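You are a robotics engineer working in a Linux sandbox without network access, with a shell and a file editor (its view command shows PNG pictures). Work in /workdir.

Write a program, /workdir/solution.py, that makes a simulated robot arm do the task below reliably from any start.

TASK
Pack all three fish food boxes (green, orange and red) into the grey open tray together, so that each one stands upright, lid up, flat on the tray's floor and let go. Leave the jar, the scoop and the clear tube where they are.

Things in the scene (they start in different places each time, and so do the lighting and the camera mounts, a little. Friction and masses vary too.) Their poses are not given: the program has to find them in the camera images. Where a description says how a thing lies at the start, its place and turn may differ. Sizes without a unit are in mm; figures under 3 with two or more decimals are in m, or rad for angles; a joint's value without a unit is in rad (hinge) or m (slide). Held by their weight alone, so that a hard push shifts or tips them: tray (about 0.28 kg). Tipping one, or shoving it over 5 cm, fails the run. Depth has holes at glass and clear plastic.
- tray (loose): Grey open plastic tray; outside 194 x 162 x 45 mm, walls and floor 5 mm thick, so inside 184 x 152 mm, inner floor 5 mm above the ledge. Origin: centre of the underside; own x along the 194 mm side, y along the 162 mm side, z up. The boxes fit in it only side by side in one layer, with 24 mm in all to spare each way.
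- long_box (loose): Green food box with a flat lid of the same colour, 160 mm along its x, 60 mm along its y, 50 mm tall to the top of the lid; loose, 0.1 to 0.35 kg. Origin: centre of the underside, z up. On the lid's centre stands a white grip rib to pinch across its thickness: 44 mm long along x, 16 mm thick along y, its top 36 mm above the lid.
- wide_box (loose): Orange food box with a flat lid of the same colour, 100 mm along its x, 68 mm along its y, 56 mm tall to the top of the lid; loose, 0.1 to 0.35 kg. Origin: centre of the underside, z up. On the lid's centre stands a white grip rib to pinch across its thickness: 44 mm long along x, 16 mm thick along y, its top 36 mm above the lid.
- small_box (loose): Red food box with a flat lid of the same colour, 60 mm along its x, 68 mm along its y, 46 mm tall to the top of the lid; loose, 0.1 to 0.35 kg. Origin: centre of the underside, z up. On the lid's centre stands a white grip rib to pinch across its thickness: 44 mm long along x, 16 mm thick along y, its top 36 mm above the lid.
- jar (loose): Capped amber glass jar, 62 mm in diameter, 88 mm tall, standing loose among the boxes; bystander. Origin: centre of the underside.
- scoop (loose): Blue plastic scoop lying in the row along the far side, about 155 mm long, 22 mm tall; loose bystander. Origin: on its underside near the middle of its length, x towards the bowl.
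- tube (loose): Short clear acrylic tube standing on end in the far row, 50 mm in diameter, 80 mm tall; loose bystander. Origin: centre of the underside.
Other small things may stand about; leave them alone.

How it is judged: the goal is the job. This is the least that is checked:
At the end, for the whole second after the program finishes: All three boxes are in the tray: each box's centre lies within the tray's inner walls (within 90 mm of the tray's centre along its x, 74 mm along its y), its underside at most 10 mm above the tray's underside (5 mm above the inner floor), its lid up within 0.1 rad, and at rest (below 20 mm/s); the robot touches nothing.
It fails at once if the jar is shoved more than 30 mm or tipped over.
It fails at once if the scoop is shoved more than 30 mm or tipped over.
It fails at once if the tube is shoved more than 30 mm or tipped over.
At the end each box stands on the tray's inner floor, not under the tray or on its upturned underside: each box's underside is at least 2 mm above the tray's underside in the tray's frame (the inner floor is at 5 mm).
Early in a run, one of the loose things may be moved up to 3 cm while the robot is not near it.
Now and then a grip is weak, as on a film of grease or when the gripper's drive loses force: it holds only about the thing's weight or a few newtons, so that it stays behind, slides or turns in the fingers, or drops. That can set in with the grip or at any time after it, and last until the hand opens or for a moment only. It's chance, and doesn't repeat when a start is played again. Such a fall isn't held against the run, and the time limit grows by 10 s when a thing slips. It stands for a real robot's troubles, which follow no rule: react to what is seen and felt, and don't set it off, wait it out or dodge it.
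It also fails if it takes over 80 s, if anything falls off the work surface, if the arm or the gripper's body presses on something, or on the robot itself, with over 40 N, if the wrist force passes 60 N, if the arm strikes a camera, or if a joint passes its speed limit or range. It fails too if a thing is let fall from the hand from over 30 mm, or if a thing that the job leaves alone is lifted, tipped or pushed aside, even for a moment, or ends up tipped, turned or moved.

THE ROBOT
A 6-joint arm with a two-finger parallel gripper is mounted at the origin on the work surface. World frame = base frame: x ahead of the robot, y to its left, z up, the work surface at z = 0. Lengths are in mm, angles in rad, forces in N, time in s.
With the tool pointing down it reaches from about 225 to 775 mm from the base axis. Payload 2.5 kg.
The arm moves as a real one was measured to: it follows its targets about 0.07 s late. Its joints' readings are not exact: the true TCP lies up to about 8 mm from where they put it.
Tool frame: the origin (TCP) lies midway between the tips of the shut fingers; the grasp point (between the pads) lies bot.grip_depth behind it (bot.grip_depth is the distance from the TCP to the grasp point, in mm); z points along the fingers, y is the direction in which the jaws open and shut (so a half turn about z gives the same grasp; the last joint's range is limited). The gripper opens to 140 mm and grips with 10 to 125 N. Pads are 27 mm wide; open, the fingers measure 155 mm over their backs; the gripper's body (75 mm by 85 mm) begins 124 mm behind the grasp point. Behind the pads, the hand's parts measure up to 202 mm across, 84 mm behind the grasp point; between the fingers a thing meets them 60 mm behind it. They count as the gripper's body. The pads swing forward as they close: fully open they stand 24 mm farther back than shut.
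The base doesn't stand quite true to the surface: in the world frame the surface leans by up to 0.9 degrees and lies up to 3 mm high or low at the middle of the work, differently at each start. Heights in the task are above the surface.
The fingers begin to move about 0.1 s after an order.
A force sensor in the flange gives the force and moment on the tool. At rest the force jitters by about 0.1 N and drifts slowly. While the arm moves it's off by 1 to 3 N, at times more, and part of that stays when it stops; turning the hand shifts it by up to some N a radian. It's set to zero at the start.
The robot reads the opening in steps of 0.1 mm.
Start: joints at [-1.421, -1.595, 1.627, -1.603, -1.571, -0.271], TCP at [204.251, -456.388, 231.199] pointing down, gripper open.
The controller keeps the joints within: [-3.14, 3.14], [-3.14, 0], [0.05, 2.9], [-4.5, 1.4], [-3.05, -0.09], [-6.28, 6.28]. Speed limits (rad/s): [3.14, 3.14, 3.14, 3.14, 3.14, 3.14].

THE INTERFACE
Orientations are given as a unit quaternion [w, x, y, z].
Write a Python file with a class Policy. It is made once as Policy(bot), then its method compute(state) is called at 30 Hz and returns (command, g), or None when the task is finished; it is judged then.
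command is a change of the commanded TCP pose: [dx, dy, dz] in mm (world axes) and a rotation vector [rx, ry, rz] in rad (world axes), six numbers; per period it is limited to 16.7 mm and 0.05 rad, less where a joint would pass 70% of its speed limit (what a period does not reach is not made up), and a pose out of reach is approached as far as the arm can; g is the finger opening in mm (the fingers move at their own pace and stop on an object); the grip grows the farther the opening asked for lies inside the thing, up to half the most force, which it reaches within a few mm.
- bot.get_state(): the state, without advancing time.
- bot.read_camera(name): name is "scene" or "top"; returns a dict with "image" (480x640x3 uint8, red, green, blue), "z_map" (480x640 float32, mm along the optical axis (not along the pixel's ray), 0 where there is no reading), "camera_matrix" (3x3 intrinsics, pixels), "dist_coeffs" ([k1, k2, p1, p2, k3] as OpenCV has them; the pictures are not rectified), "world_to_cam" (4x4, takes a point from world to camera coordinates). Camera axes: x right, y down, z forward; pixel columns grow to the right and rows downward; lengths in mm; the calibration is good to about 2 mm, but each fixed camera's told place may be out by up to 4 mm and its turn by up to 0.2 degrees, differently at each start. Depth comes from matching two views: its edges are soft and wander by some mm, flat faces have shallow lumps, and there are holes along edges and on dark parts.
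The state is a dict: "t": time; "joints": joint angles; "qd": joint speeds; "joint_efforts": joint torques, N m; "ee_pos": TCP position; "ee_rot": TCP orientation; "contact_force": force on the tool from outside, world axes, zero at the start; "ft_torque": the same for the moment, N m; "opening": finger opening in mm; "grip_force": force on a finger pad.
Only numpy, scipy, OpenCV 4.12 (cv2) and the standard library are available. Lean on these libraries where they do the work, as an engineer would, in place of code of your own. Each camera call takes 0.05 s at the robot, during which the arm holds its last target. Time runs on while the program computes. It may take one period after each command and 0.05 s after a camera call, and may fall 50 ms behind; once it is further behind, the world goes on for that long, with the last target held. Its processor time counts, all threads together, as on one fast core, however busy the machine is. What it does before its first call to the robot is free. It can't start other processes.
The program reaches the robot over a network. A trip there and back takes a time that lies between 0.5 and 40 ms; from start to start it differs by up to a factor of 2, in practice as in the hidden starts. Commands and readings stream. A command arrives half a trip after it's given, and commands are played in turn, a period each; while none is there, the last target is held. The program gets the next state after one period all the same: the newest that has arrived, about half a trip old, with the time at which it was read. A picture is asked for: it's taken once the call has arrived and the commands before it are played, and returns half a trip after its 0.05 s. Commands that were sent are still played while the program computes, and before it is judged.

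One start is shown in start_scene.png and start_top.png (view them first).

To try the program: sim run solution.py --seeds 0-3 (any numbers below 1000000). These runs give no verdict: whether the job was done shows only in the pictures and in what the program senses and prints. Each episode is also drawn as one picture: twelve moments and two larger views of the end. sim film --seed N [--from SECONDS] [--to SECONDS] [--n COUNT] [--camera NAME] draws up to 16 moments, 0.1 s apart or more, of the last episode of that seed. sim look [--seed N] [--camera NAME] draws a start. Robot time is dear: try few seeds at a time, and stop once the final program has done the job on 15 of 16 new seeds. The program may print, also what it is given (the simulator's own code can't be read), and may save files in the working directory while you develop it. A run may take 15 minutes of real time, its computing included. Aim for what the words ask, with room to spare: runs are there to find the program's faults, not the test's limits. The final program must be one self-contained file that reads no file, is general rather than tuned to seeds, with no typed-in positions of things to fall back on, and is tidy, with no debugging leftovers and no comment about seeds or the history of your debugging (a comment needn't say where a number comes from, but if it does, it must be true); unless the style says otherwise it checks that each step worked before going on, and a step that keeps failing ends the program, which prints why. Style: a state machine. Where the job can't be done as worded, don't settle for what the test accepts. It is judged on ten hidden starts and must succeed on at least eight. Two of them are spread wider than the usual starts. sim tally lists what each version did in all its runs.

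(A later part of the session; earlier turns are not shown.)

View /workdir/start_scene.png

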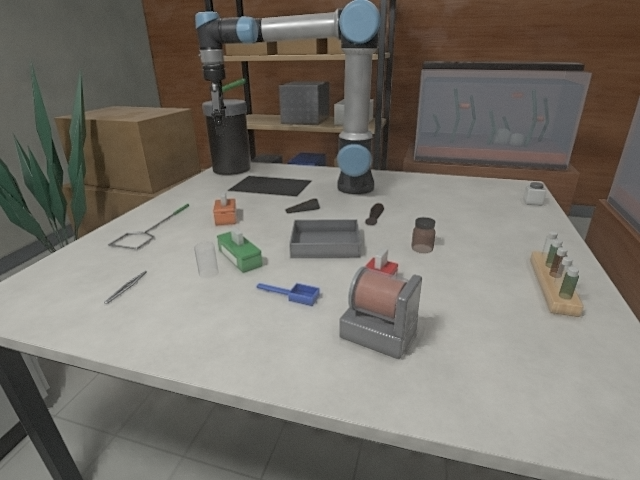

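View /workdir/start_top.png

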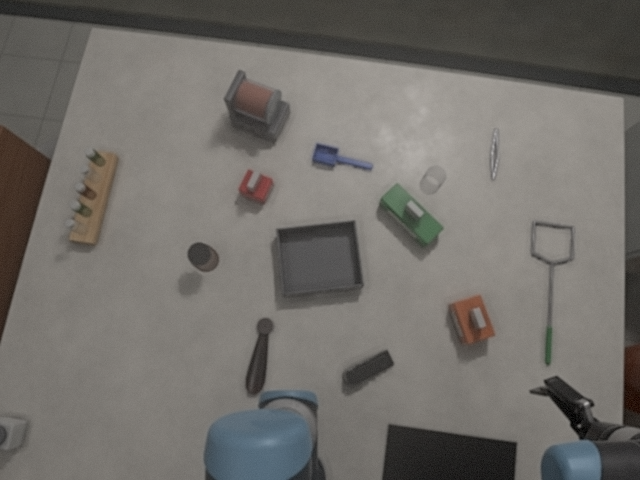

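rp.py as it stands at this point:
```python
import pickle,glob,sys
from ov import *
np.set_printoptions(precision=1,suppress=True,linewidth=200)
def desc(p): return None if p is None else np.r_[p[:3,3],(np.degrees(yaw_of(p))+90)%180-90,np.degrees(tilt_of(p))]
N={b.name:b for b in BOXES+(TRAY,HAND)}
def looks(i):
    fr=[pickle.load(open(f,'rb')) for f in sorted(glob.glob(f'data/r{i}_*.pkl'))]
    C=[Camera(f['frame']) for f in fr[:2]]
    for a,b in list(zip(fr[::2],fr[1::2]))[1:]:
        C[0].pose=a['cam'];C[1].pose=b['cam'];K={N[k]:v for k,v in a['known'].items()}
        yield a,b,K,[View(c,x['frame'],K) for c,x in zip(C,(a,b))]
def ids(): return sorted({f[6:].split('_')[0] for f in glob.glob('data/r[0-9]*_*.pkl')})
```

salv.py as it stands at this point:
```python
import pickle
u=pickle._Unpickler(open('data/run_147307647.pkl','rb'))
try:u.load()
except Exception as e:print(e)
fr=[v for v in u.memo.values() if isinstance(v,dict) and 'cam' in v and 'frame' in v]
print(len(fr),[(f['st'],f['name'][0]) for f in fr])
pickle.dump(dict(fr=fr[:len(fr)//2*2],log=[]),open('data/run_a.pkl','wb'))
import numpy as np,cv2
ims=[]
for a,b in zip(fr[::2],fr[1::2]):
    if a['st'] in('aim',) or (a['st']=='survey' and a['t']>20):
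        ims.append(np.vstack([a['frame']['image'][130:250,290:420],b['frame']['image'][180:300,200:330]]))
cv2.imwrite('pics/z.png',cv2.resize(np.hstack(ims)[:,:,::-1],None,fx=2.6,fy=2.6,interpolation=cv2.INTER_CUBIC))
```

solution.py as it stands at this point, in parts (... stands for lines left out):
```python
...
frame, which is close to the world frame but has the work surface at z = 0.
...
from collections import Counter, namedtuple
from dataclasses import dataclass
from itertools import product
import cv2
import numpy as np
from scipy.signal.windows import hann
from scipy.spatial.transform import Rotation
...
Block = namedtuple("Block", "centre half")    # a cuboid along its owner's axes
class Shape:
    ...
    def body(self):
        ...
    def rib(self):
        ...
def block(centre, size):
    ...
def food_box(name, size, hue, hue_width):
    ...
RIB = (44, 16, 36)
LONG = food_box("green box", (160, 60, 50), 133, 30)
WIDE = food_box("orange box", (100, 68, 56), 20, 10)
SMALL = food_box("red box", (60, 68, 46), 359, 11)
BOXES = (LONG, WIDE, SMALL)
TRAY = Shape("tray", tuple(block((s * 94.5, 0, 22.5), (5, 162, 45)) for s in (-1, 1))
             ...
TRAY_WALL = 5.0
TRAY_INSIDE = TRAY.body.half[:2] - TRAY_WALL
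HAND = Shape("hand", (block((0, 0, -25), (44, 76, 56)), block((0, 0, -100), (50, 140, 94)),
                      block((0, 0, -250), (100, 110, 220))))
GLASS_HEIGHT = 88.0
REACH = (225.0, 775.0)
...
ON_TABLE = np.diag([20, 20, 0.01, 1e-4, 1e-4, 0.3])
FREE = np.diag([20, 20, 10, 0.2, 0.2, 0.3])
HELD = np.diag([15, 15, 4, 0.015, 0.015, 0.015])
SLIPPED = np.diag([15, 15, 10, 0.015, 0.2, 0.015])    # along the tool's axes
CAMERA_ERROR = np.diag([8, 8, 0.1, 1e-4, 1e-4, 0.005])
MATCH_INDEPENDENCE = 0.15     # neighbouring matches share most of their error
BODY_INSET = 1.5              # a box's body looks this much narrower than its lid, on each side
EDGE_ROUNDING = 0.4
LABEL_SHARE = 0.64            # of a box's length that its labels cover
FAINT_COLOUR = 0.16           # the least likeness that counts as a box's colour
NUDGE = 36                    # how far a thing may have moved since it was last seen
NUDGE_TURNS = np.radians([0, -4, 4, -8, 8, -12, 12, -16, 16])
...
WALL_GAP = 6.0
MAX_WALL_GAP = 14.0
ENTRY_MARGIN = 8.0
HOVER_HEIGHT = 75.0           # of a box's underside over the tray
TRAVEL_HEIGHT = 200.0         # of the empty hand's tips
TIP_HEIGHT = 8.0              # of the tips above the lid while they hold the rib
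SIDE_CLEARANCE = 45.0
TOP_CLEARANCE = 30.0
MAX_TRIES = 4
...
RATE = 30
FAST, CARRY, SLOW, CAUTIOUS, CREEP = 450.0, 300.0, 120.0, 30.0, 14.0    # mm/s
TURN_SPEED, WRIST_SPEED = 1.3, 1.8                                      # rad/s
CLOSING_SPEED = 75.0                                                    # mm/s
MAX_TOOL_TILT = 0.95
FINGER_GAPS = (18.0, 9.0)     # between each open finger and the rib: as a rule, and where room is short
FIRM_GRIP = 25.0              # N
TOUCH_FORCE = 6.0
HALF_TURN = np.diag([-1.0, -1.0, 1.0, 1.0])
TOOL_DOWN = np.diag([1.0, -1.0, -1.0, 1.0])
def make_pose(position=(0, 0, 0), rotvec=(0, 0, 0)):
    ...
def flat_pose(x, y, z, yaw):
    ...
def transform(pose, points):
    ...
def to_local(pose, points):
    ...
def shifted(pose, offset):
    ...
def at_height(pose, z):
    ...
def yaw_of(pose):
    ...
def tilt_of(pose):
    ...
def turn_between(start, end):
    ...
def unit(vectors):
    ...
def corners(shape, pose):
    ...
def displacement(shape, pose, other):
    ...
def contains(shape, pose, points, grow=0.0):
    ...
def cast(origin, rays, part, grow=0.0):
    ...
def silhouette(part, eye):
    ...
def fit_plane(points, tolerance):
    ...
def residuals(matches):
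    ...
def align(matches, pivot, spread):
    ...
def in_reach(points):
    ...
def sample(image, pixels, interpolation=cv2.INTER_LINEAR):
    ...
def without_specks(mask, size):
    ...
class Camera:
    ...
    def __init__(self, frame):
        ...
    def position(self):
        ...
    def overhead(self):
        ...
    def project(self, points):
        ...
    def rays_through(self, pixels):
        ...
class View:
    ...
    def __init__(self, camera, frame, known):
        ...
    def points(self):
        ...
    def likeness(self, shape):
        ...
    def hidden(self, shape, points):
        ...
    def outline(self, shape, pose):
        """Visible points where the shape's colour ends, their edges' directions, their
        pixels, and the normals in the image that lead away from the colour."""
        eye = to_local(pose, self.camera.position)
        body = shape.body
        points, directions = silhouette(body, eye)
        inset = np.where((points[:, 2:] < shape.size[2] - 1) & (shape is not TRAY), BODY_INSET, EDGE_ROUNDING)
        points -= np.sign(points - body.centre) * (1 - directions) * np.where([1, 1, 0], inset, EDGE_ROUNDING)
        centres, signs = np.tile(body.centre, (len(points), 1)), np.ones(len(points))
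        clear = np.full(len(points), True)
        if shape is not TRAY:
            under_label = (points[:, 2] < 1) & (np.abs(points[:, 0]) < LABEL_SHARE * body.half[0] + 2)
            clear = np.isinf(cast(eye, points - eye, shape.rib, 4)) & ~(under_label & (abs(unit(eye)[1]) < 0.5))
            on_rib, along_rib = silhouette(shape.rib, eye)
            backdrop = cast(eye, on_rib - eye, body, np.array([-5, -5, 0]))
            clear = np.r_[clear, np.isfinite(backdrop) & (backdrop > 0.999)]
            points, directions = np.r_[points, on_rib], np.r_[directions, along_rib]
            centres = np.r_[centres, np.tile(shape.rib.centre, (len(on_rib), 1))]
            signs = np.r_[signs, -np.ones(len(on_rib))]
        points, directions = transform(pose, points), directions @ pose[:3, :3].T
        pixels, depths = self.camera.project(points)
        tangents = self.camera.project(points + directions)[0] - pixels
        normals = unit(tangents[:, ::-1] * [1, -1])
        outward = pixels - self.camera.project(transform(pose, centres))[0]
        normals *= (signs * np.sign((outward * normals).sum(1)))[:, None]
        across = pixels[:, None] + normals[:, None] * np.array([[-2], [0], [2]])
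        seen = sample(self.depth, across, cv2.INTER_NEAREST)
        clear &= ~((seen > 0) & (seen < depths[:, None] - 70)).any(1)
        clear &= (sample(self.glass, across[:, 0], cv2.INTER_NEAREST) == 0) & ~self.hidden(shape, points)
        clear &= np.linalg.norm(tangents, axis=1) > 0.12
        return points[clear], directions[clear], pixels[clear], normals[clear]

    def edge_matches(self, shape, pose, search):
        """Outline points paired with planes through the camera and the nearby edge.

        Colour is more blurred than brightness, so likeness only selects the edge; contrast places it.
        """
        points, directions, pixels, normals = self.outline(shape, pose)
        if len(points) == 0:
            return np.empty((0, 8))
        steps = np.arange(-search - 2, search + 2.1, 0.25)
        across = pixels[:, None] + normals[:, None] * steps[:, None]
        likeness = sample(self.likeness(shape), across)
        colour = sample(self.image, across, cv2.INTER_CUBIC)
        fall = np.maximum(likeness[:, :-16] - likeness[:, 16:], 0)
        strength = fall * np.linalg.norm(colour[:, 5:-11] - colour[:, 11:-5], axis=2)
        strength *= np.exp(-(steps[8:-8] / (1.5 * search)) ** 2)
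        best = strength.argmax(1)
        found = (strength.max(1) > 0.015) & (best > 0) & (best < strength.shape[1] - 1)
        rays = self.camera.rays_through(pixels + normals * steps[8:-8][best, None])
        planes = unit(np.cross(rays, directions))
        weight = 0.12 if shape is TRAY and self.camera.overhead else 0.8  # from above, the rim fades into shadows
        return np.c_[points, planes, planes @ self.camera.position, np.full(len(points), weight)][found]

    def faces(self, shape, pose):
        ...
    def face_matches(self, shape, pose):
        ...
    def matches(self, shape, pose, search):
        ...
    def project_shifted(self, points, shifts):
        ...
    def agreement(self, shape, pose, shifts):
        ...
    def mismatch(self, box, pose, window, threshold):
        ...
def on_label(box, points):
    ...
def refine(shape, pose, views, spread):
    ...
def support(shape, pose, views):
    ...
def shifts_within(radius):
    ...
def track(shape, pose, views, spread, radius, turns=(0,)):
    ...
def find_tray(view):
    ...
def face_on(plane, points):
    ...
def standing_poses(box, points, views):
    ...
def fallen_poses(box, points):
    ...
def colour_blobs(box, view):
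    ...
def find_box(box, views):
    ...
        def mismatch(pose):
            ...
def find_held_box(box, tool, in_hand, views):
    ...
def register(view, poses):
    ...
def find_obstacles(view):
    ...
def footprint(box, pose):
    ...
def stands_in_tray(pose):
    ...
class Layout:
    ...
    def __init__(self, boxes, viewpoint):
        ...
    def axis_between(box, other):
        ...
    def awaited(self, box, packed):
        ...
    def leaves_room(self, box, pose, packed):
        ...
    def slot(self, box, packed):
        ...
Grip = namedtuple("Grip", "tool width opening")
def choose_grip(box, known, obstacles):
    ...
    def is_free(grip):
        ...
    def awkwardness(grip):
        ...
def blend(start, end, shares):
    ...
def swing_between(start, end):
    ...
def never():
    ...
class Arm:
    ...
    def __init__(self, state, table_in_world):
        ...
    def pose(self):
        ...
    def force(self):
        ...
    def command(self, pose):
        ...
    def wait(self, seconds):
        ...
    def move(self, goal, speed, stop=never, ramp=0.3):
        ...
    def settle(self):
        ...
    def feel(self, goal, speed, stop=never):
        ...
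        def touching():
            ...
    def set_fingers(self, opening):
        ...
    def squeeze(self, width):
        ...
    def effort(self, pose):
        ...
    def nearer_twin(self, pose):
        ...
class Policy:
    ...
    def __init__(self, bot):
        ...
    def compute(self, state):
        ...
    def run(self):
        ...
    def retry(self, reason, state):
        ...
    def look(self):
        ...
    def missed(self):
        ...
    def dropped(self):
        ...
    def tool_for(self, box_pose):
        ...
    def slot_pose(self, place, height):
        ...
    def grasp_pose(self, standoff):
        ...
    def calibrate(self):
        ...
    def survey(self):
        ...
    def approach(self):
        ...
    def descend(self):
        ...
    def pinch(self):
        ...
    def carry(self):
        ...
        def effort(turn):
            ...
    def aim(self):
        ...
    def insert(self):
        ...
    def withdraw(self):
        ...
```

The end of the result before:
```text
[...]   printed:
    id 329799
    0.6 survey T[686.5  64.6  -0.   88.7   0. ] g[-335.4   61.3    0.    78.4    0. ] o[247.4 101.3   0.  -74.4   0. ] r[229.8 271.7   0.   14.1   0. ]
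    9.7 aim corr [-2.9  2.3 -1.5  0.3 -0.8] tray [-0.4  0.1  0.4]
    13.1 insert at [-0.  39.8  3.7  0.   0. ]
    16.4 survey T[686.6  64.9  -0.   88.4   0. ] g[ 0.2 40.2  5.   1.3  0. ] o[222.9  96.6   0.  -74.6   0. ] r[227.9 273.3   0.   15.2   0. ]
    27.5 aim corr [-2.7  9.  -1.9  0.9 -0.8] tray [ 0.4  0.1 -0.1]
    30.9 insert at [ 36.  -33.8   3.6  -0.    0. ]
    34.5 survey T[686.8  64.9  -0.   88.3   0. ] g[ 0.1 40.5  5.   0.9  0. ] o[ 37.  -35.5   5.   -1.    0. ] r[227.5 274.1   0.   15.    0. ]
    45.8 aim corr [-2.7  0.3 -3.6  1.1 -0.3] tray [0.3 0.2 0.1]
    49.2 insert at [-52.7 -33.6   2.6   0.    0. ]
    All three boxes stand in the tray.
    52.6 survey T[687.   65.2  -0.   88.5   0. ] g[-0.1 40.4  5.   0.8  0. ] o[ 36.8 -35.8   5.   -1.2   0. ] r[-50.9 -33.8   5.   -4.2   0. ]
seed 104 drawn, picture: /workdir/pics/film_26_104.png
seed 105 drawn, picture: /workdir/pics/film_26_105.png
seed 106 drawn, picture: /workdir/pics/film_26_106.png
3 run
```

```bash
cd /workdir; rm -f data/r[0-9]*_*.pkl; md5sum solution.py; sim run solution.py --seeds 200-203; sim run solution.py --seeds 204-207
```

```text
633fd28be5d3cd99e40ff1fc125007cb  solution.py
seed 200: ran (52.13 s, 2.7 s of it while the program computed)
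  peaks (forces smoothed over 0.04 s; joint_speed as a share of its limit): {'wrist_N': 12.18, 'joint_speed': 0.44}
  printed:
    All three boxes stand in the tray.
seed 201: ran (52.59 s, 2.78 s of it while the program computed)
  peaks (forces smoothed over 0.04 s; joint_speed as a share of its limit): {'wrist_N': 10.27, 'joint_speed': 0.57}
  printed:
    All three boxes stand in the tray.
seed 202: ran (68.04 s, 3.65 s of it while the program computed)
  peaks (forces smoothed over 0.04 s; joint_speed as a share of its limit): {'wrist_N': 14.38, 'joint_speed': 0.41}
  printed:
    Trying again: the red box didn't end up in its place.
    All three boxes stand in the tray.
seed 203: ran (54.51 s, 2.88 s of it while the program computed)
  peaks (forces smoothed over 0.04 s; joint_speed as a share of its limit): {'wrist_N': 9.37, 'joint_speed': 0.39}
  printed:
    All three boxes stand in the tray.
seed 200 drawn, picture: /workdir/pics/film_30_200.png
seed 201 drawn, picture: /workdir/pics/film_30_201.png
seed 202 drawn, picture: /workdir/pics/film_30_202.png
seed 203 drawn, picture: /workdir/pics/film_30_203.png
4 run
seed 204: ran (53.23 s, 2.79 s of it while the program computed)
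  peaks (forces smoothed over 0.04 s; joint_speed as a share of its limit): {'wrist_N': 7.99, 'joint_speed': 0.52}
  printed:
    All three boxes stand in the tray.
seed 205: ran (53.79 s, 2.54 s of it while the program computed)
  peaks (forces smoothed over 0.04 s; joint_speed as a share of its limit): {'wrist_N': 9.26, 'joint_speed': 0.47}
  printed:
    All three boxes stand in the tray.
seed 206: ran (54.36 s, 2.68 s of it while the program computed)
  peaks (forces smoothed over 0.04 s; joint_speed as a share of its limit): {'wrist_N': 12.55, 'joint_speed': 0.41}
  printed:
    All three boxes stand in the tray.
seed 207: ran (53.78 s, 2.83 s of it while the program computed)
  peaks (forces smoothed over 0.04 s; joint_speed as a share of its limit): {'wrist_N': 8.45, 'joint_speed': 0.55}
  printed:
    All three boxes stand in the tray.
seed 204 drawn, picture: /workdir/pics/film_34_204.png
seed 205 drawn, picture: /workdir/pics/film_34_205.png
seed 206 drawn, picture: /workdir/pics/film_34_206.png
seed 207 drawn, picture: /workdir/pics/film_34_207.png
4 run
```

```bash
cd /workdir; sim film --seed 202 --from 44 --to 66 --n 16 --camera top
```

View /workdir/pics/film_30_202.png

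```text
picture: /workdir/pics/part_0_202.png
```

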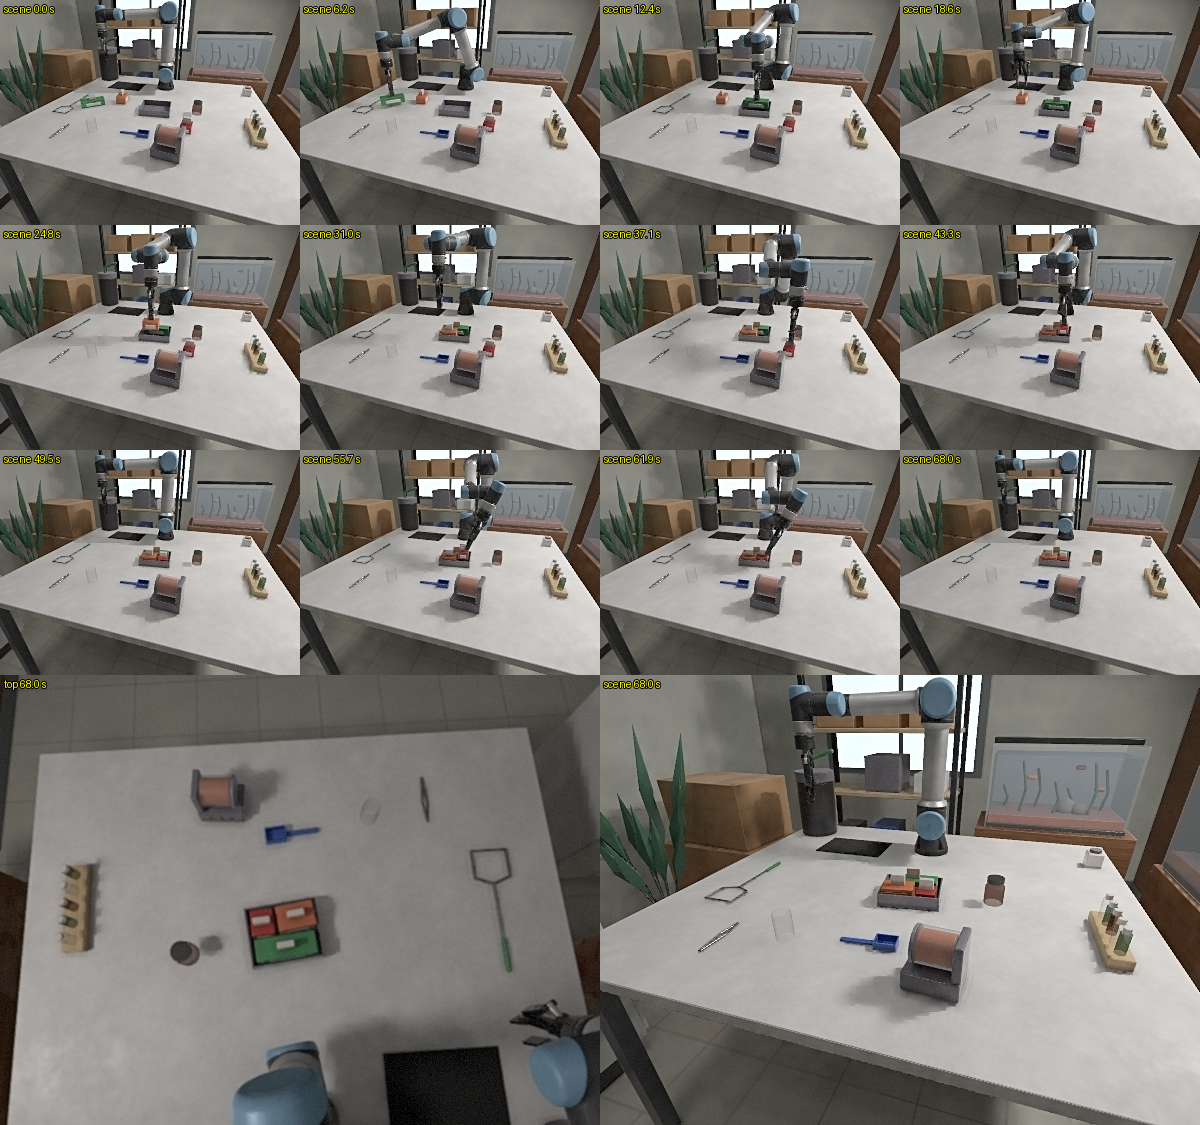

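```bash
cd /workdir; cat solution.py devtail.py > dev.py; sim run dev.py --seeds 202; cat > t16.py <<'E'
from rp import *
import solution as S
rows=[]
for i in ids():
  for a,b,K,V in looks(i):
    if a['st']=='survey' and a['box']=='red box':
        x=SMALL
        for points,window,th in colour_blobs(x,V[0]):
            print(i,a['t'],len(points),th,np.percentile(points[:,2],[10,25,50,75,90]),np.mean(abs(points[:,2]-51)<6))
            for p in standing_poses(x,points,V):print('  st',desc(np.linalg.inv(K[TRAY])@p),V[0].mismatch(x,p,window,th))
            p=refine(x,flat_pose(*K[x][:2,3],5,yaw_of(K[x])),V,ON_TABLE);l=to_local(p,points);m=(abs(l[:,:2])<x.body.half[:2]-5).all(1)&(abs(l[:,:2])>x.rib.half[:2]+5).any(1);e=l[m,2]-46
            print('  last',len(e),np.median(e),np.median(abs(e)),V[0].mismatch(x,p,window,th))
        p=find_box(x,V);print('  ->',desc(np.linalg.inv(K[TRAY])@p));rows.append(np.hstack([crop(v,q['frame'],x,p,5) for v,q in zip(V,(a,b))]))
cv2.imwrite('pics/z.png',np.vstack(rows))
E
python3 t16.py
```

View /workdir/pics/z.png

```text
seed 202: ran (50.97 s, 2.84 s of it while the program computed)
  peaks (forces smoothed over 0.04 s; joint_speed as a share of its limit): {'wrist_N': 12.12, 'joint_speed': 0.35}
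  printed:
    id 593537
    0.6 survey T[476.   33.2  -0.  -82.9   0. ] g[-449.7   19.4    0.    32.7    0. ] o[-262.5  115.1    0.   -88.1    0. ] r[ 196. -201.    0.   -9.    0.]
    10.2 aim corr [-2.5  2.2 -0.9  0.9 -0.8] tray [-0.7  0.8 -0.1]
    13.6 insert at [-0.2 39.8  3.8 -0.   0. ]
    16.4 survey T[475.9  34.6  -0.  -83.8   0. ] g[ 0.6 38.6  5.   0.5  0. ] o[-265.6  111.     0.   -86.7    0. ] r[ 213.3 -173.7    0.    -7.8    0. ]
    26.1 aim corr [-0.6  4.2 -2.7  0.6 -1.2] tray [ 0.3 -2.6  1.9]
    29.6 insert at [-36.2 -34.3   3.5  -0.    0.1]
    32.4 survey T[476.1  32.4  -0.  -81.8   0. ] g[ 5.6 39.3  5.  -1.9  0. ] o[-36.6 -34.3   5.    0.1   0. ] r[ 209.2 -181.2    0.    -9.9    0. ]
    42.5 aim corr [-3.  -0.9  0.8  0.4 -0.7] tray [-0.4  0.4 -0.5]
    45.8 insert at [ 52.7 -34.9   4.4   0.    0.1]
    All three boxes stand in the tray.
    48.9 survey T[475.8  31.8  -0.  -81.7   0. ] g[ 6.4 39.3  5.  -1.1  0. ] o[-36.  -35.    5.    0.4   0. ] r[ 49.6 -40.    5.  -14.    0. ]
seed 202 drawn, picture: /workdir/pics/film_35_202.png
1 run
593537 48.85 686 0.4570072 [28.4 41.5 50.  53.6 61.3] 0.5306122448979592
  st [ 54.2 -38.6   5.  -72.2   0. ] 0.9270736417908207
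  st [ 46.9 -42.6   5.    1.8   0. ] 0.9044046806922126
  st [ 49.  -39.4   5.  -13.4   0. ] 0.7300832836935757
  last 258 1.2199453006931584 2.750724415225392 0.7300832836935757
  -> [ 49.  -39.4   5.  -13.4   0. ]
```

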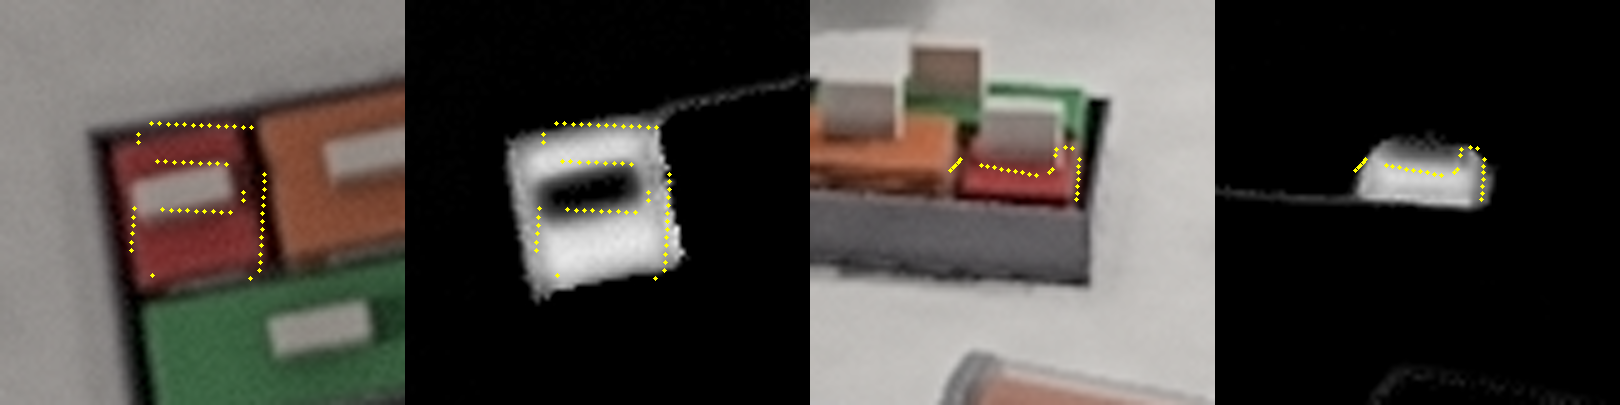

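```bash
cd /workdir; cat > t17.py <<'E'
from rp import *
rows=[]
L=list(looks('593537'))
for a,b,K,V in (L[0],L[-1]):
    if TRAY not in K:K[TRAY]=track(TRAY,find_tray(V[0]),V,ON_TABLE,NUDGE,NUDGE_TURNS)
    T=K[TRAY]
    for x in BOXES+(TRAY,):
        print(x.name,*[desc(np.linalg.inv(T)@track(x,K[x],vs,ON_TABLE,12)) for vs in(V,V[:1],V[1:])])
    rows+=[np.hstack([crop(v,q['frame'],x,K[x],4,55)[:,:444] for x in BOXES+(TRAY,)]) for v,q in zip(V,(a,b))]
x=SMALL
for v in V:
    for nm,m in(('e',v.edge_matches(x,K[x],4)),('f',v.face_matches(x,K[x]))):
        print(nm,len(m),desc(np.linalg.inv(T)@align(m,K[x][:3,3],ON_TABLE)@K[x]))
cv2.imwrite('pics/z.png',np.vstack(rows))
E
python3 t17.py
```

View /workdir/pics/z.png

```text
green box [-449.7   19.4    0.    32.6    0. ] [-449.6   19.6    0.    32.6    0. ] [-449.3   18.2    0.    32.2    0. ]
orange box [-262.5  115.     0.   -88.     0. ] [-262.7  115.1    0.   -88.8    0. ] [-262.3  114.6    0.   -87.8    0. ]
red box [ 196. -201.    0.   -9.    0.] [ 196.7 -201.4    0.    -8.6    0. ] [ 195.4 -200.     0.    -8.8    0. ]
tray [-0.2  0.  -0.   0.1  0. ] [-0.9 -1.  -0.  -0.4  0. ] [-0.2  0.  -0.   0.1  0. ]
green box [ 5.1 39.3  5.  -0.4  0. ] [ 3.9 39.5  5.  -0.1  0. ] [  2.6  48.5   5.  -13.2   0. ]
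orange box [-36.5 -35.1   5.    0.5   0. ] [-36.2 -40.2   5.    0.2   0. ] [-37.5 -34.8   5.   -2.2   0. ]
red box [ 49.  -39.8   4.4 -12.8   0.1] [ 53.4 -42.9   4.4   1.    0.1] [ 50.5 -24.3   4.4  -9.7   0.1]
tray [-1.   0.1 -0.   0.6  0. ] [-0.  -2.   0.  -0.2  0. ] [-0.2  0.  -0.   0.4  0. ]
e 60 [ 51.1 -40.7   4.4   0.9   0.1]
f 14 [ 52.7 -34.9   4.4   0.    0.1]
e 33 [ 50.  -25.1   4.4  -8.3   0.1]
f 14 [ 52.7 -34.9   4.4   0.    0.1]
```

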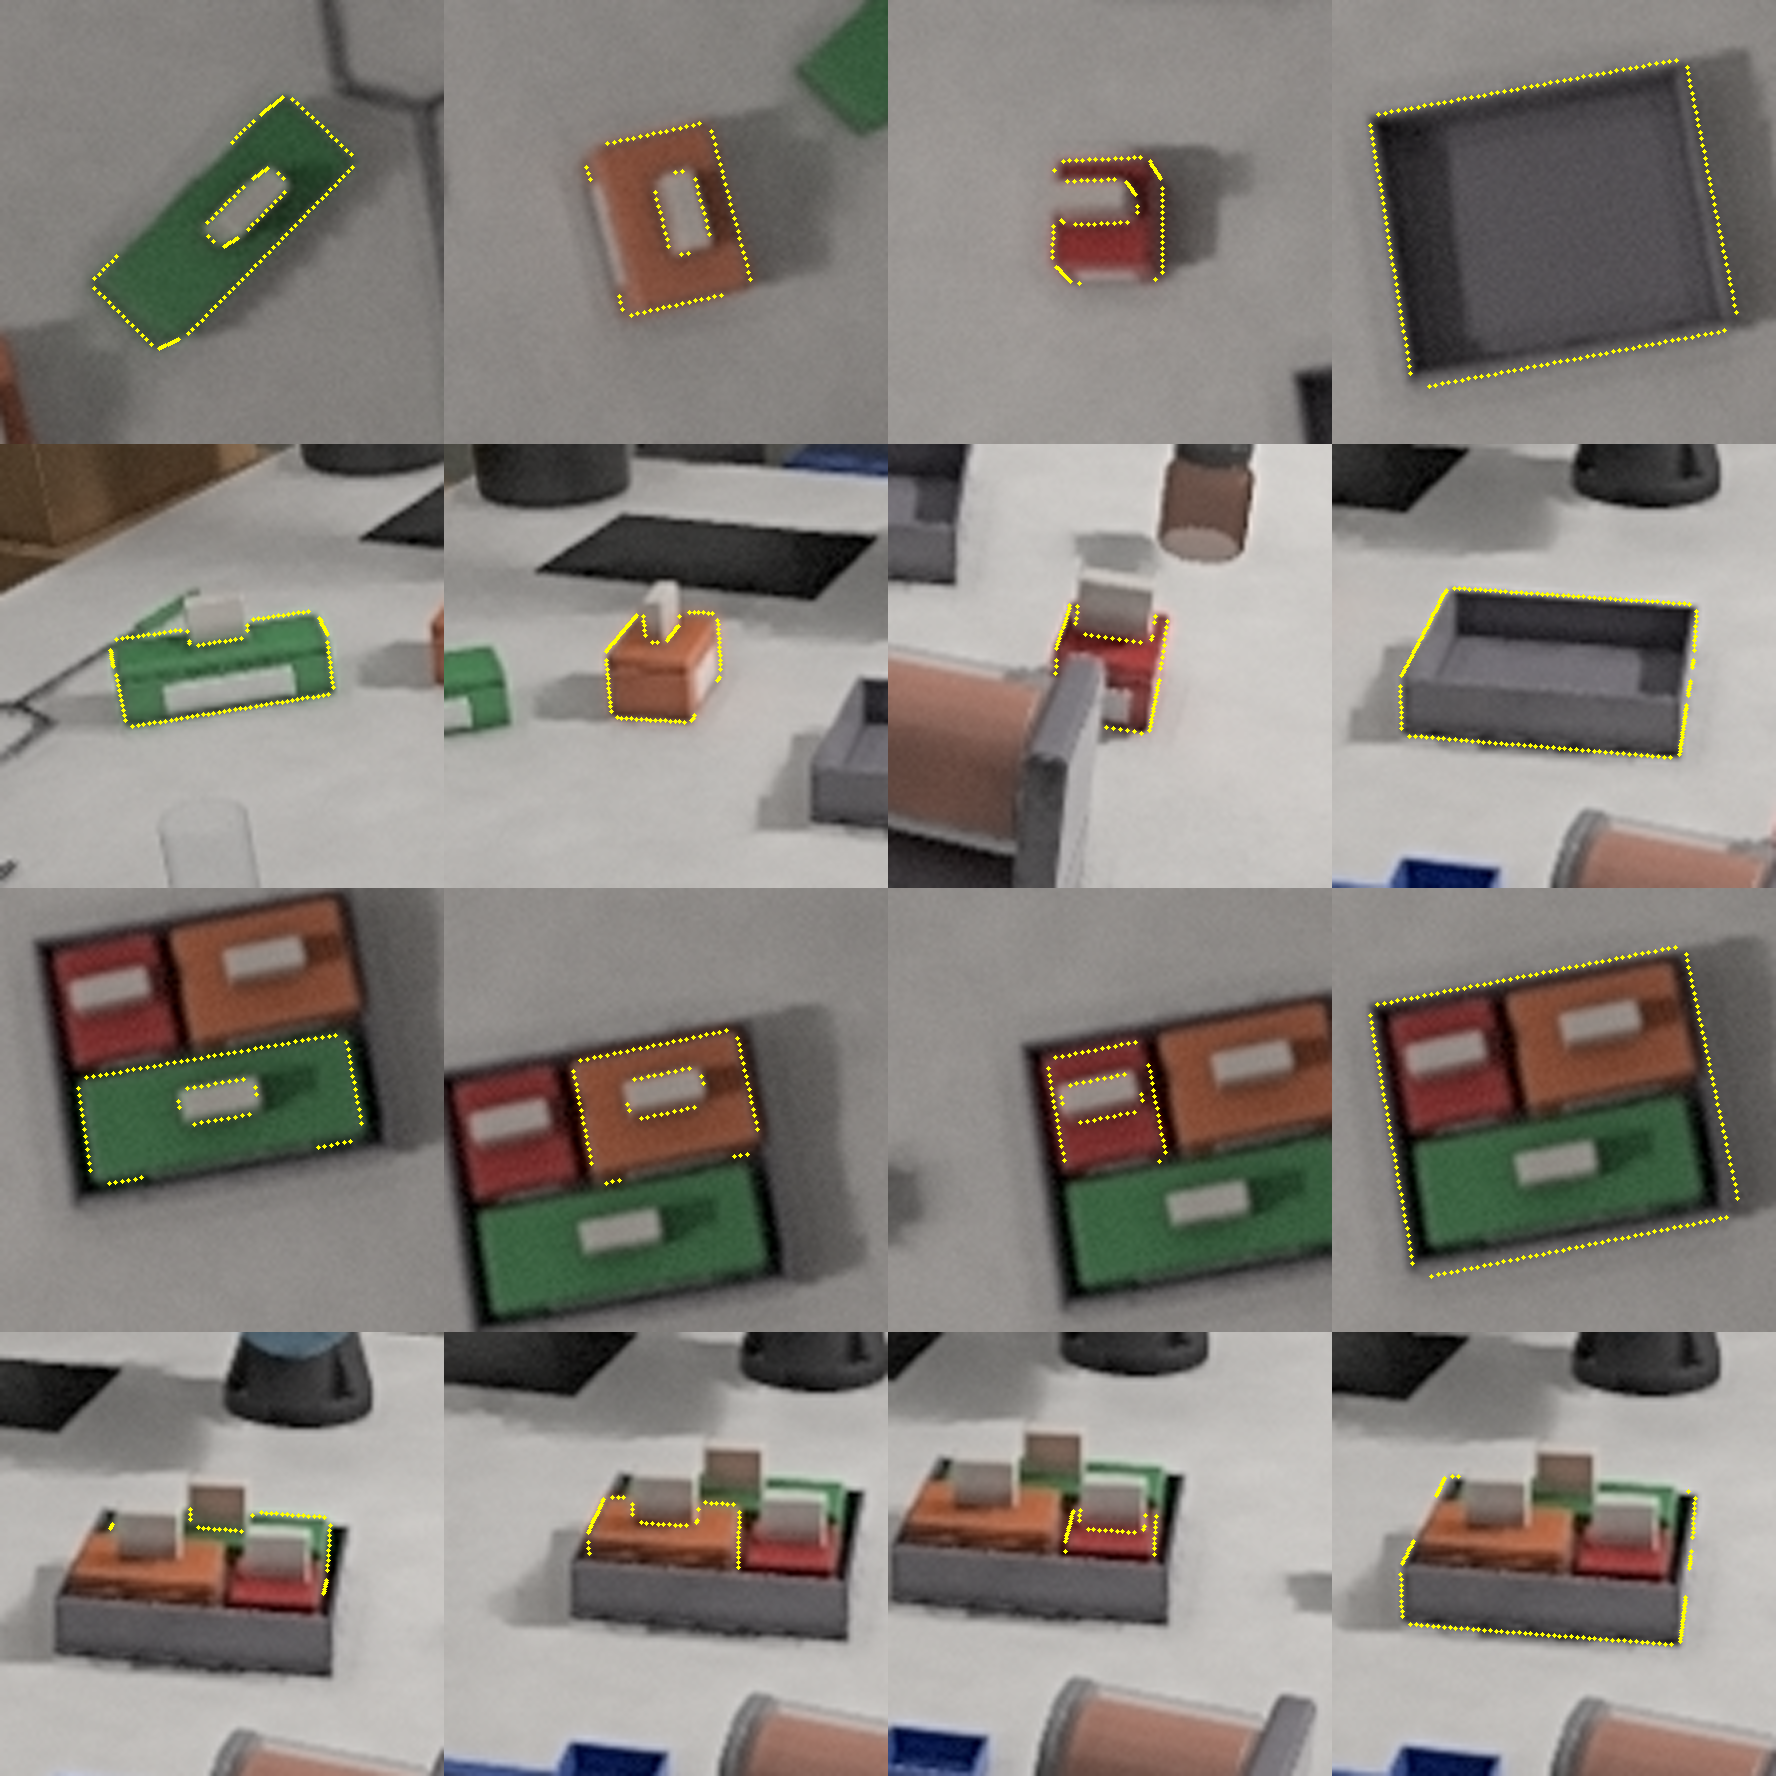

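```bash
cd /workdir; python3 - <<'E'
s=open('solution.py').read()
def rep(a,b):
    global s
    assert s.count(a)==1,a
    s=s.replace(a,b)
rep('''            clear = np.r_[clear, np.isfinite(backdrop) & (backdrop > 0.999)]
''','''            at_top = on_rib[:, 2] > shape.size[2] + RIB[2] / 2  # lower down, the rib takes on the lid's colour
            clear = np.r_[clear, np.isfinite(backdrop) & at_top]
''')
open('solution.py','w').write(s)
E
python3 t17.py; python3 t16.py; cat > t18.py <<'E'
from rp import *
fr=pickle.load(open('data/run_a.pkl','rb'))['fr'];C=[Camera(f['frame']) for f in fr[:2]]
for a,b in list(zip(fr[::2],fr[1::2]))[2:]:
    if a['st']!='survey':continue
    C[0].pose=a['cam'];C[1].pose=b['cam'];K={N[k]:v for k,v in a['boxes'].items()};K.pop(N[a['box']])
    V=[View(c,x['frame'],K) for c,x in zip(C,(a,b))];K[TRAY]=T=track(TRAY,a['tray'],V,ON_TABLE,NUDGE,NUDGE_TURNS)
    for x in sorted(BOXES,key=lambda x:x in K):
        K[x]=find_box(x,V);p=np.linalg.inv(T)@K[x]
        if p[2,3]>2:print(x.name,desc(p),desc(np.linalg.inv(T)@find_box(x,V[:1])))
E
python3 t18.py
```

```text
green box [-449.7   19.4   -0.    32.7    0. ] [-449.6   19.7    0.    32.6    0. ] [-449.3   17.8    0.    32.5    0. ]
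orange box [-262.1  115.1    0.   -88.5    0. ] [-262.3  115.1    0.   -88.3    0. ] [-261.6  114.9    0.   -89.     0. ]
red box [ 195.8 -200.8    0.    -8.8    0. ] [ 196.7 -201.2    0.    -9.1    0. ] [ 195.1 -201.5    0.    -8.1    0. ]
tray [-0.2  0.  -0.   0.1  0. ] [-0.9 -1.  -0.  -0.4  0. ] [-0.2  0.  -0.   0.1  0. ]
green box [ 4.9 39.6  5.  -0.3  0. ] [ 4.  39.8  5.  -0.3  0. ] [13.1 43.   5.  -9.6  0. ]
orange box [-36.6 -34.9   5.    0.5   0. ] [-36.4 -36.8   5.    4.1   0. ] [-37.5 -35.5   5.   -2.2   0. ]
red box [ 49.1 -39.7   4.4 -13.5   0.1] [ 62.7 -43.8   4.4  -0.    0.1] [ 50.6 -26.1   4.4  -9.9   0.1]
tray [-1.   0.1 -0.   0.6  0. ] [-0.  -2.   0.  -0.2  0. ] [-0.2  0.  -0.   0.4  0. ]
e 49 [ 44.7 -36.8   4.4   0.2   0.1]
f 14 [ 52.7 -34.9   4.4   0.    0.1]
e 22 [ 50.3 -29.4   4.4  -8.3   0.1]
f 14 [ 52.7 -34.9   4.4   0.    0.1]
593537 48.85 686 0.4570072 [28.4 41.5 50.  53.6 61.3] 0.5306122448979592
  st [ 53.5 -36.9   5.  -73.8   0. ] 0.9158983366001924
  st [ 46.7 -42.8   5.    1.5   0. ] 0.9220978439106097
  st [ 48.6 -39.8   5.  -15.5   0. ] 0.7782696402787462
  last 255 1.0355550888405745 2.8244259090194674 0.7782696402787462
  -> [ 46.5 -45.8   6.5   8.   22.3]
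green box [ 2.4 39.1  5.   0.7  0. ] [ 2.8 39.3  5.   0.7  0. ]
orange box [-33.  -35.5   5.    3.9   0. ] [-32.7 -35.9   5.    4.5   0. ]
green box [ 3.1 39.7  5.   0.7  0. ] [ 3.3 39.8  5.   0.6  0. ]
orange box [-32.3 -36.7   5.    3.2   0. ] [-31.7 -36.9   5.    3.5   0. ]
green box [ 3.6 39.4  5.   1.1  0. ] [ 3.7 39.6  5.   1.1  0. ]
red box [ 56.5 -34.3   5.  -14.5   0. ] [ 56.6 -35.2   5.  -15.7   0. ]
green box [ 3.5 39.2  5.  -0.2  0. ] [ 3.7 39.5  5.  -0.2  0. ]
orange box [-33.  -36.6   5.    2.9   0. ] [-33.4 -36.9   5.    3.2   0. ]
```

```bash
cd /workdir; cat > t19.py <<'E'
from rp import *
a,b,K,V=list(looks('593537'))[-1];rows=[]
for x in(SMALL,WIDE):
  r=[]
  for v,q in zip(V,(a,b)):
    p=K[x];k=16;R=28;c=v.camera.project(transform(p,x.body.centre[None]))[0][0].round()
    im=cv2.resize(cv2.getRectSubPix(q['frame']['image'][:,:,::-1].copy(),(2*R+1,2*R+1),(float(c[0]),float(c[1]))),None,fx=k,fy=k,interpolation=cv2.INTER_CUBIC)
    m=v.edge_matches(x,p,4);f=lambda P:((v.camera.project(P)[0]-c+R+.5)*k).astype(int).tolist()
    for s,e in zip(f(m[:,:3]),f(m[:,:3]-m[:,3:6]*(residuals(m)/m[:,7])[:,None])):cv2.line(im,s,e,(0,255,255));cv2.circle(im,e,3,(255,255,0),-1)
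    r.append(im)
  rows.append(np.hstack(r))
cv2.imwrite('pics/z.png',np.vstack(rows))
E
python3 t19.py
```

View /workdir/pics/z.png

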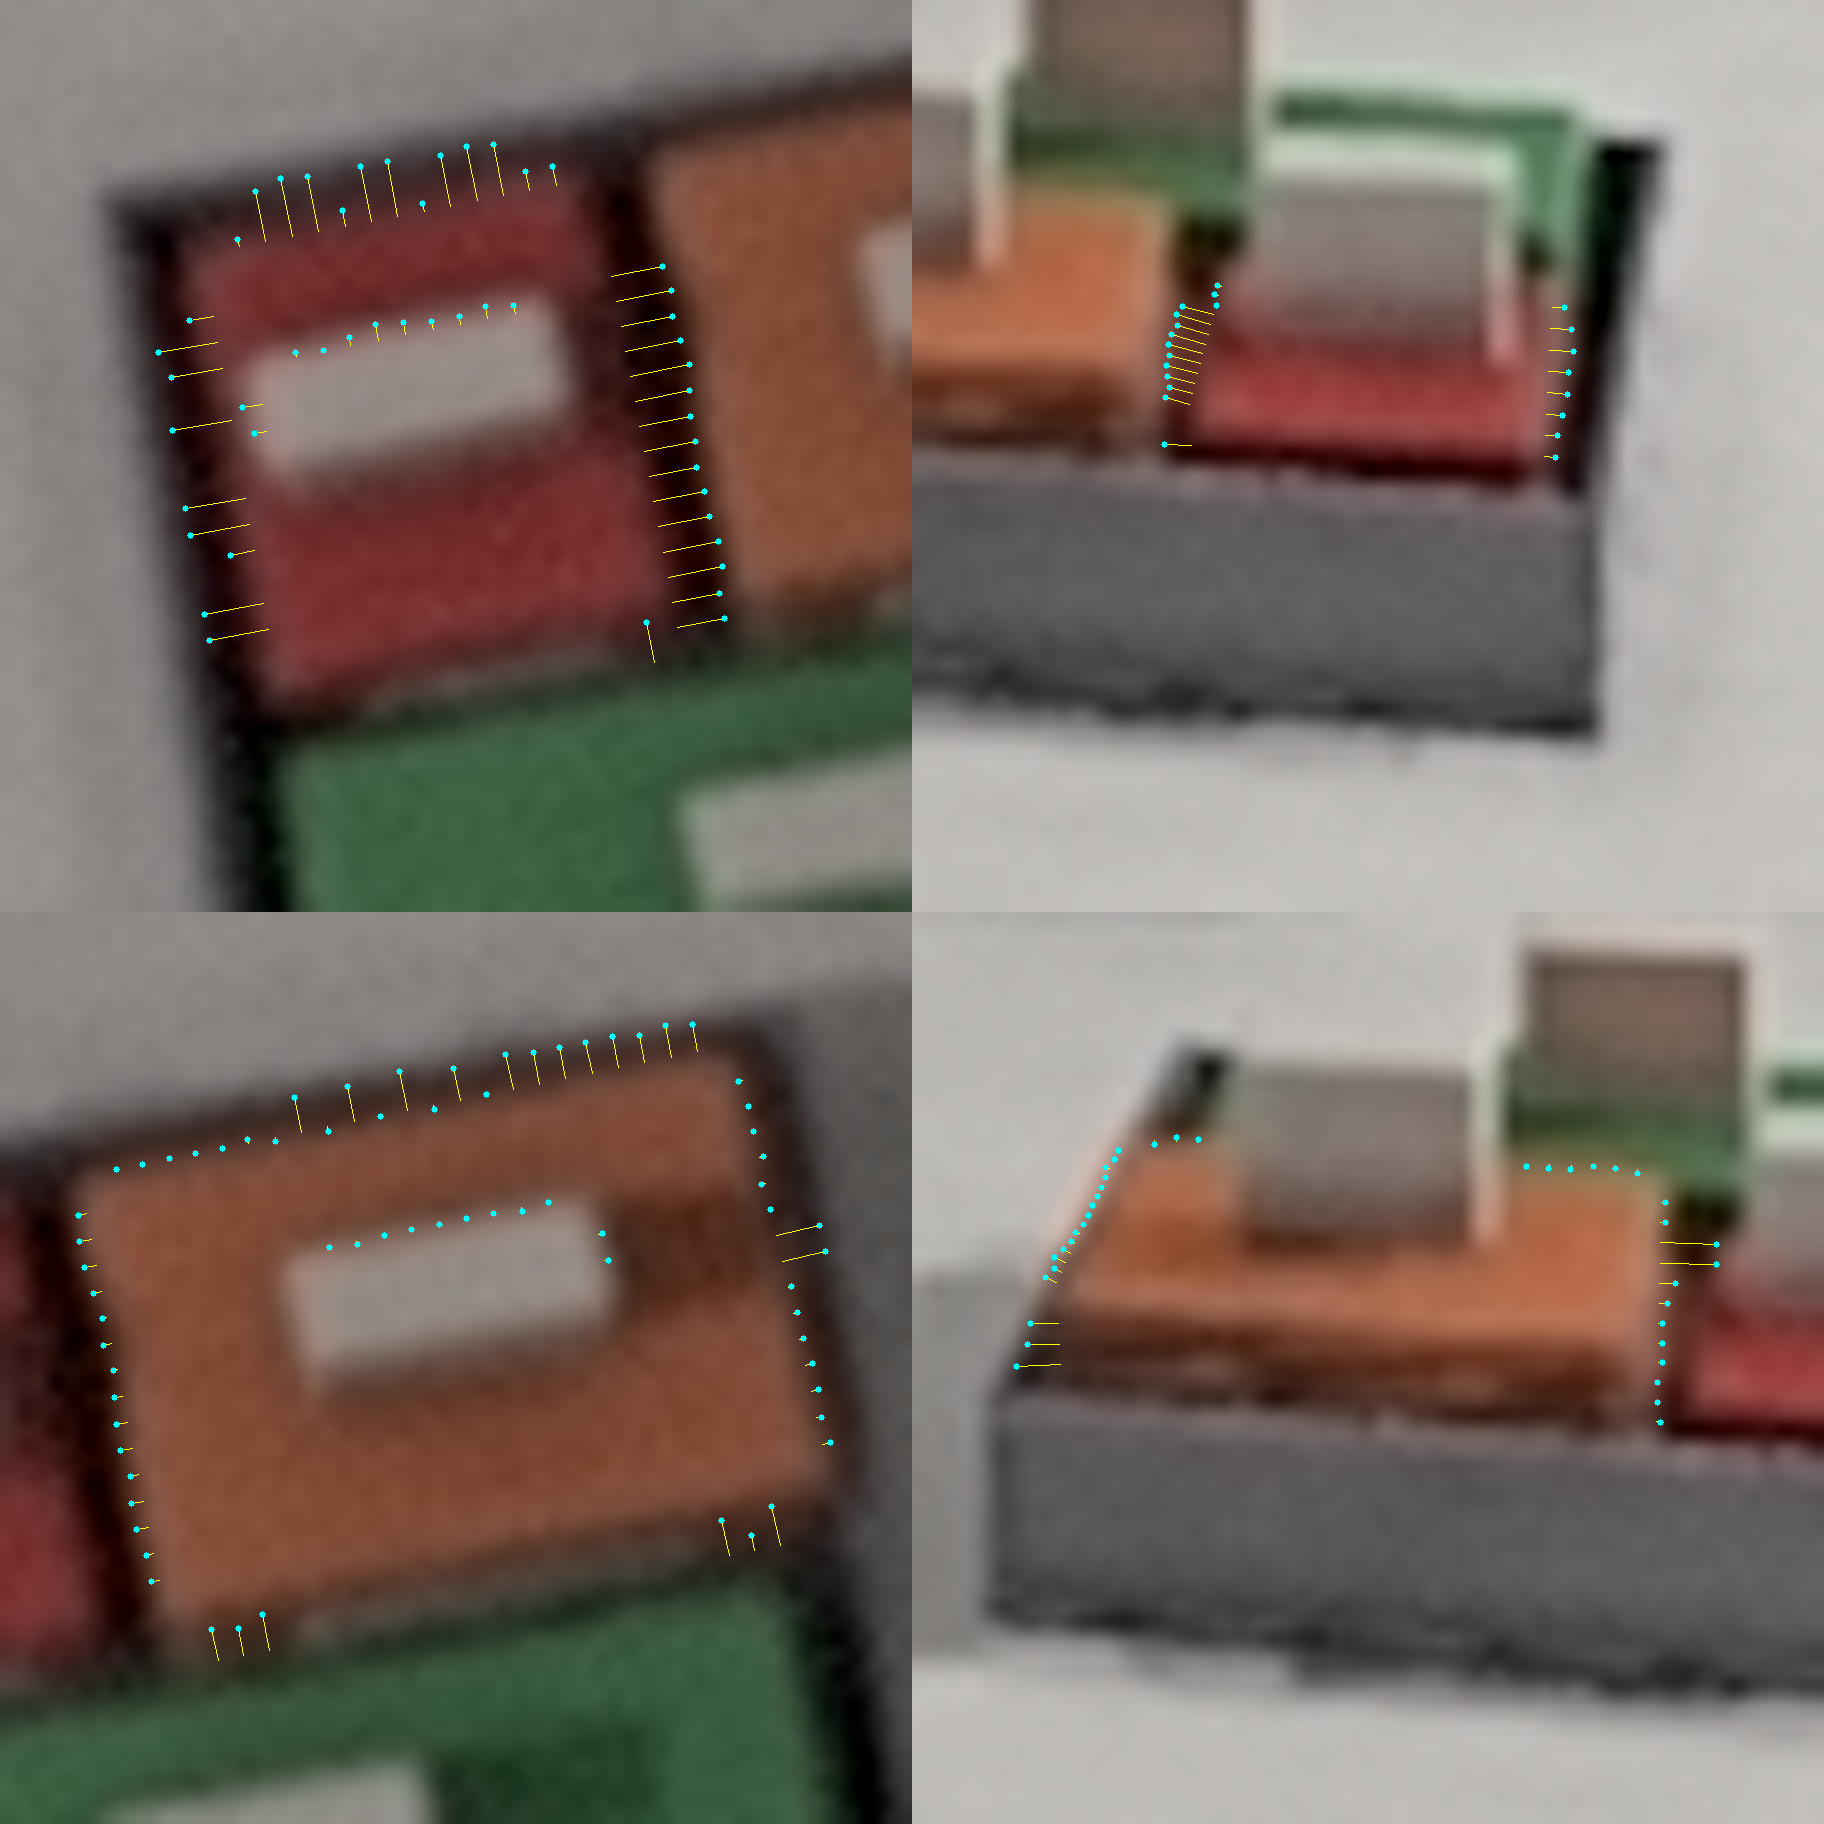

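```bash
cd /workdir; python3 - <<'E'
s=open('solution.py').read()
def rep(a,b):
    global s
    assert s.count(a)==1,a
    s=s.replace(a,b)
rep('''        best = strength.argmax(1)
''','''        if shape is not TRAY:
            # Colour bleeds into dark gaps, so a lid ends where it first stops looking like itself.
            at_lid = np.abs(to_local(pose, points)[:, 2] - shape.size[2]) < 1
            lid = sample(self.image, pixels - 2.5 * normals)[:, None]
            unlike = np.linalg.norm(colour[:, 5:-11] - lid, axis=2) / np.linalg.norm(lid, axis=2)
            strength[at_lid] *= np.exp(-(unlike[at_lid] / 0.3) ** 2)
        best = strength.argmax(1)
''')
open('solution.py','w').write(s)
rep(" & at_top]"," & (backdrop > 0.999)]")
open('alt.py','w').write(s)
E
python3 t17.py; python3 t16.py; python3 t18.py; echo ALT; mkdir -p alt; cp alt.py alt/solution.py; cp t16.py t17.py t18.py rp.py ov.py alt/; for t in 17 16 18; do python3 alt/t$t.py; done
```

```text
green box [-449.6   19.4   -0.    32.7    0. ] [-449.5   19.7    0.    32.7    0. ] [-449.3   17.8    0.    32.5    0. ]
orange box [-261.6  115.2    0.   -88.4    0. ] [-261.5  115.5    0.   -87.7    0. ] [-261.4  114.8    0.   -89.4    0. ]
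red box [ 195.5 -199.7    0.    -8.3    0. ] [ 195.4 -199.2    0.    -8.3    0. ] [ 195.3 -201.5    0.    -8.2    0. ]
tray [-0.2  0.  -0.   0.1  0. ] [-0.9 -1.  -0.  -0.4  0. ] [-0.2  0.  -0.   0.1  0. ]
green box [ 4.2 40.   5.  -0.6  0. ] [ 4.1 40.1  5.  -0.4  0. ] [13.4 42.   5.  -7.3  0. ]
orange box [-36.5 -34.4   5.    0.1   0. ] [-36.3 -34.3   5.    0.6   0. ] [-37.5 -35.6   5.   -2.5   0. ]
red box [ 49.8 -36.4   4.4  -9.3   0.1] [ 53.1 -36.6   4.4   1.1   0.1] [ 49.8 -31.    4.4 -11.4   0.1]
tray [-1.   0.1 -0.   0.6  0. ] [-0.  -2.   0.  -0.2  0. ] [-0.2  0.  -0.   0.4  0. ]
e 50 [ 54.9 -36.4   4.4   1.9   0.1]
f 14 [ 52.7 -34.9   4.4   0.    0.1]
e 22 [ 49.9 -31.3   4.4 -10.    0.1]
f 14 [ 52.7 -34.9   4.4   0.    0.1]
593537 48.85 686 0.4570072 [28.4 41.5 50.  53.6 61.3] 0.5306122448979592
  st [ 54.5 -36.3   5.    0.3   0. ] 0.466280545232436
  st [ 54.2 -36.4   5.   -0.    0. ] 0.4640615654976837
  last 258 1.0097839484588427 2.088818076915416 0.4640615654976837
  -> [ 54.2 -36.4   5.   -0.    0. ]
green box [ 2.4 39.5  5.   0.8  0. ] [ 2.7 39.8  5.   0.9  0. ]
orange box [-32.9 -34.7   5.    2.    0. ] [-32.5 -34.7   5.    2.    0. ]
green box [ 3.1 40.   5.   0.7  0. ] [ 3.2 40.1  5.   0.8  0. ]
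orange box [-32.1 -36.1   5.    1.6   0. ] [-31.7 -36.1   5.    1.6   0. ]
green box [ 3.6 39.7  5.   1.1  0. ] [ 3.7 40.   5.   1.1  0. ]
red box [ 54.5 -32.8   5.   -7.5   0. ] [ 54.7 -33.    5.   -7.5   0. ]
green box [ 3.5 39.8  5.  -0.3  0. ] [ 3.6 39.9  5.  -0.2  0. ]
orange box [-32.9 -35.8   5.    0.9   0. ] [-32.9 -36.    5.    0.9   0. ]
ALT
green box [-449.6   19.3    0.    32.7    0. ] [-449.4   19.5    0.    32.7    0. ] [-449.3   18.3    0.    32.3    0. ]
orange box [-262.2  115.1    0.   -88.2    0. ] [-262.   115.2    0.   -87.7    0. ] [-262.1  114.6    0.   -88.     0. ]
red box [ 195.8 -200.3    0.    -8.     0. ] [ 195.9 -200.3    0.    -6.4    0. ] [ 195.6 -200.9    0.    -8.7    0. ]
tray [-0.2  0.  -0.   0.1  0. ] [-0.9 -1.  -0.  -0.4  0. ] [-0.2  0.  -0.   0.1  0. ]
green box [ 4.2 39.7  5.  -0.5  0. ] [ 4.  39.7  5.  -0.2  0. ] [ 4.  43.   5.  -7.4  0. ]
orange box [-36.5 -34.6   5.    0.    0. ] [-36.3 -34.4   5.    0.6   0. ] [-37.4 -35.9   5.   -1.9   0. ]
red box [ 49.6 -37.3   4.4  -8.1   0.1] [ 52.3 -37.1   4.4   0.6   0.1] [ 50.2 -35.4   4.4 -11.    0.1]
tray [-1.   0.1 -0.   0.6  0. ] [-0.  -2.   0.  -0.2  0. ] [-0.2  0.  -0.   0.4  0. ]
e 61 [ 54.4 -36.7   4.4   1.8   0.1]
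f 14 [ 52.7 -34.9   4.4   0.    0.1]
e 34 [ 49.4 -35.2   4.4 -10.7   0.1]
f 14 [ 52.7 -34.9   4.4   0.    0.1]
593537 48.85 686 0.4570072 [28.4 41.5 50.  53.6 61.3] 0.5306122448979592
  st [ 54.  -36.9   5.   -0.6   0. ] 0.47017978526653886
  st [ 49.7 -37.2   5.   -8.2   0. ] 0.6318486175122943
  last 262 1.0413057456288968 2.8163709455175194 0.6318486175122943
  -> [ 54.  -36.9   5.   -0.6   0. ]
green box [ 2.4 39.4  5.   0.7  0. ] [ 2.6 39.6  5.   0.9  0. ]
orange box [-32.8 -34.9   5.    2.    0. ] [-32.4 -35.1   5.    2.3   0. ]
green box [ 3.  39.7  5.   0.8  0. ] [ 3.1 39.9  5.   0.7  0. ]
orange box [-31.9 -36.3   5.    1.6   0. ] [-31.6 -36.4   5.    1.9   0. ]
green box [ 3.5 39.5  5.   1.2  0. ] [ 3.6 39.7  5.   1.2  0. ]
red box [ 55.3 -32.7   5.   -6.9   0. ] [ 55.2 -32.9   5.   -7.3   0. ]
green box [ 3.3 39.4  5.  -0.1  0. ] [ 3.5 39.7  5.  -0.2  0. ]
orange box [-32.9 -36.    5.    0.6   0. ] [-32.8 -36.3   5.    1.3   0. ]
```

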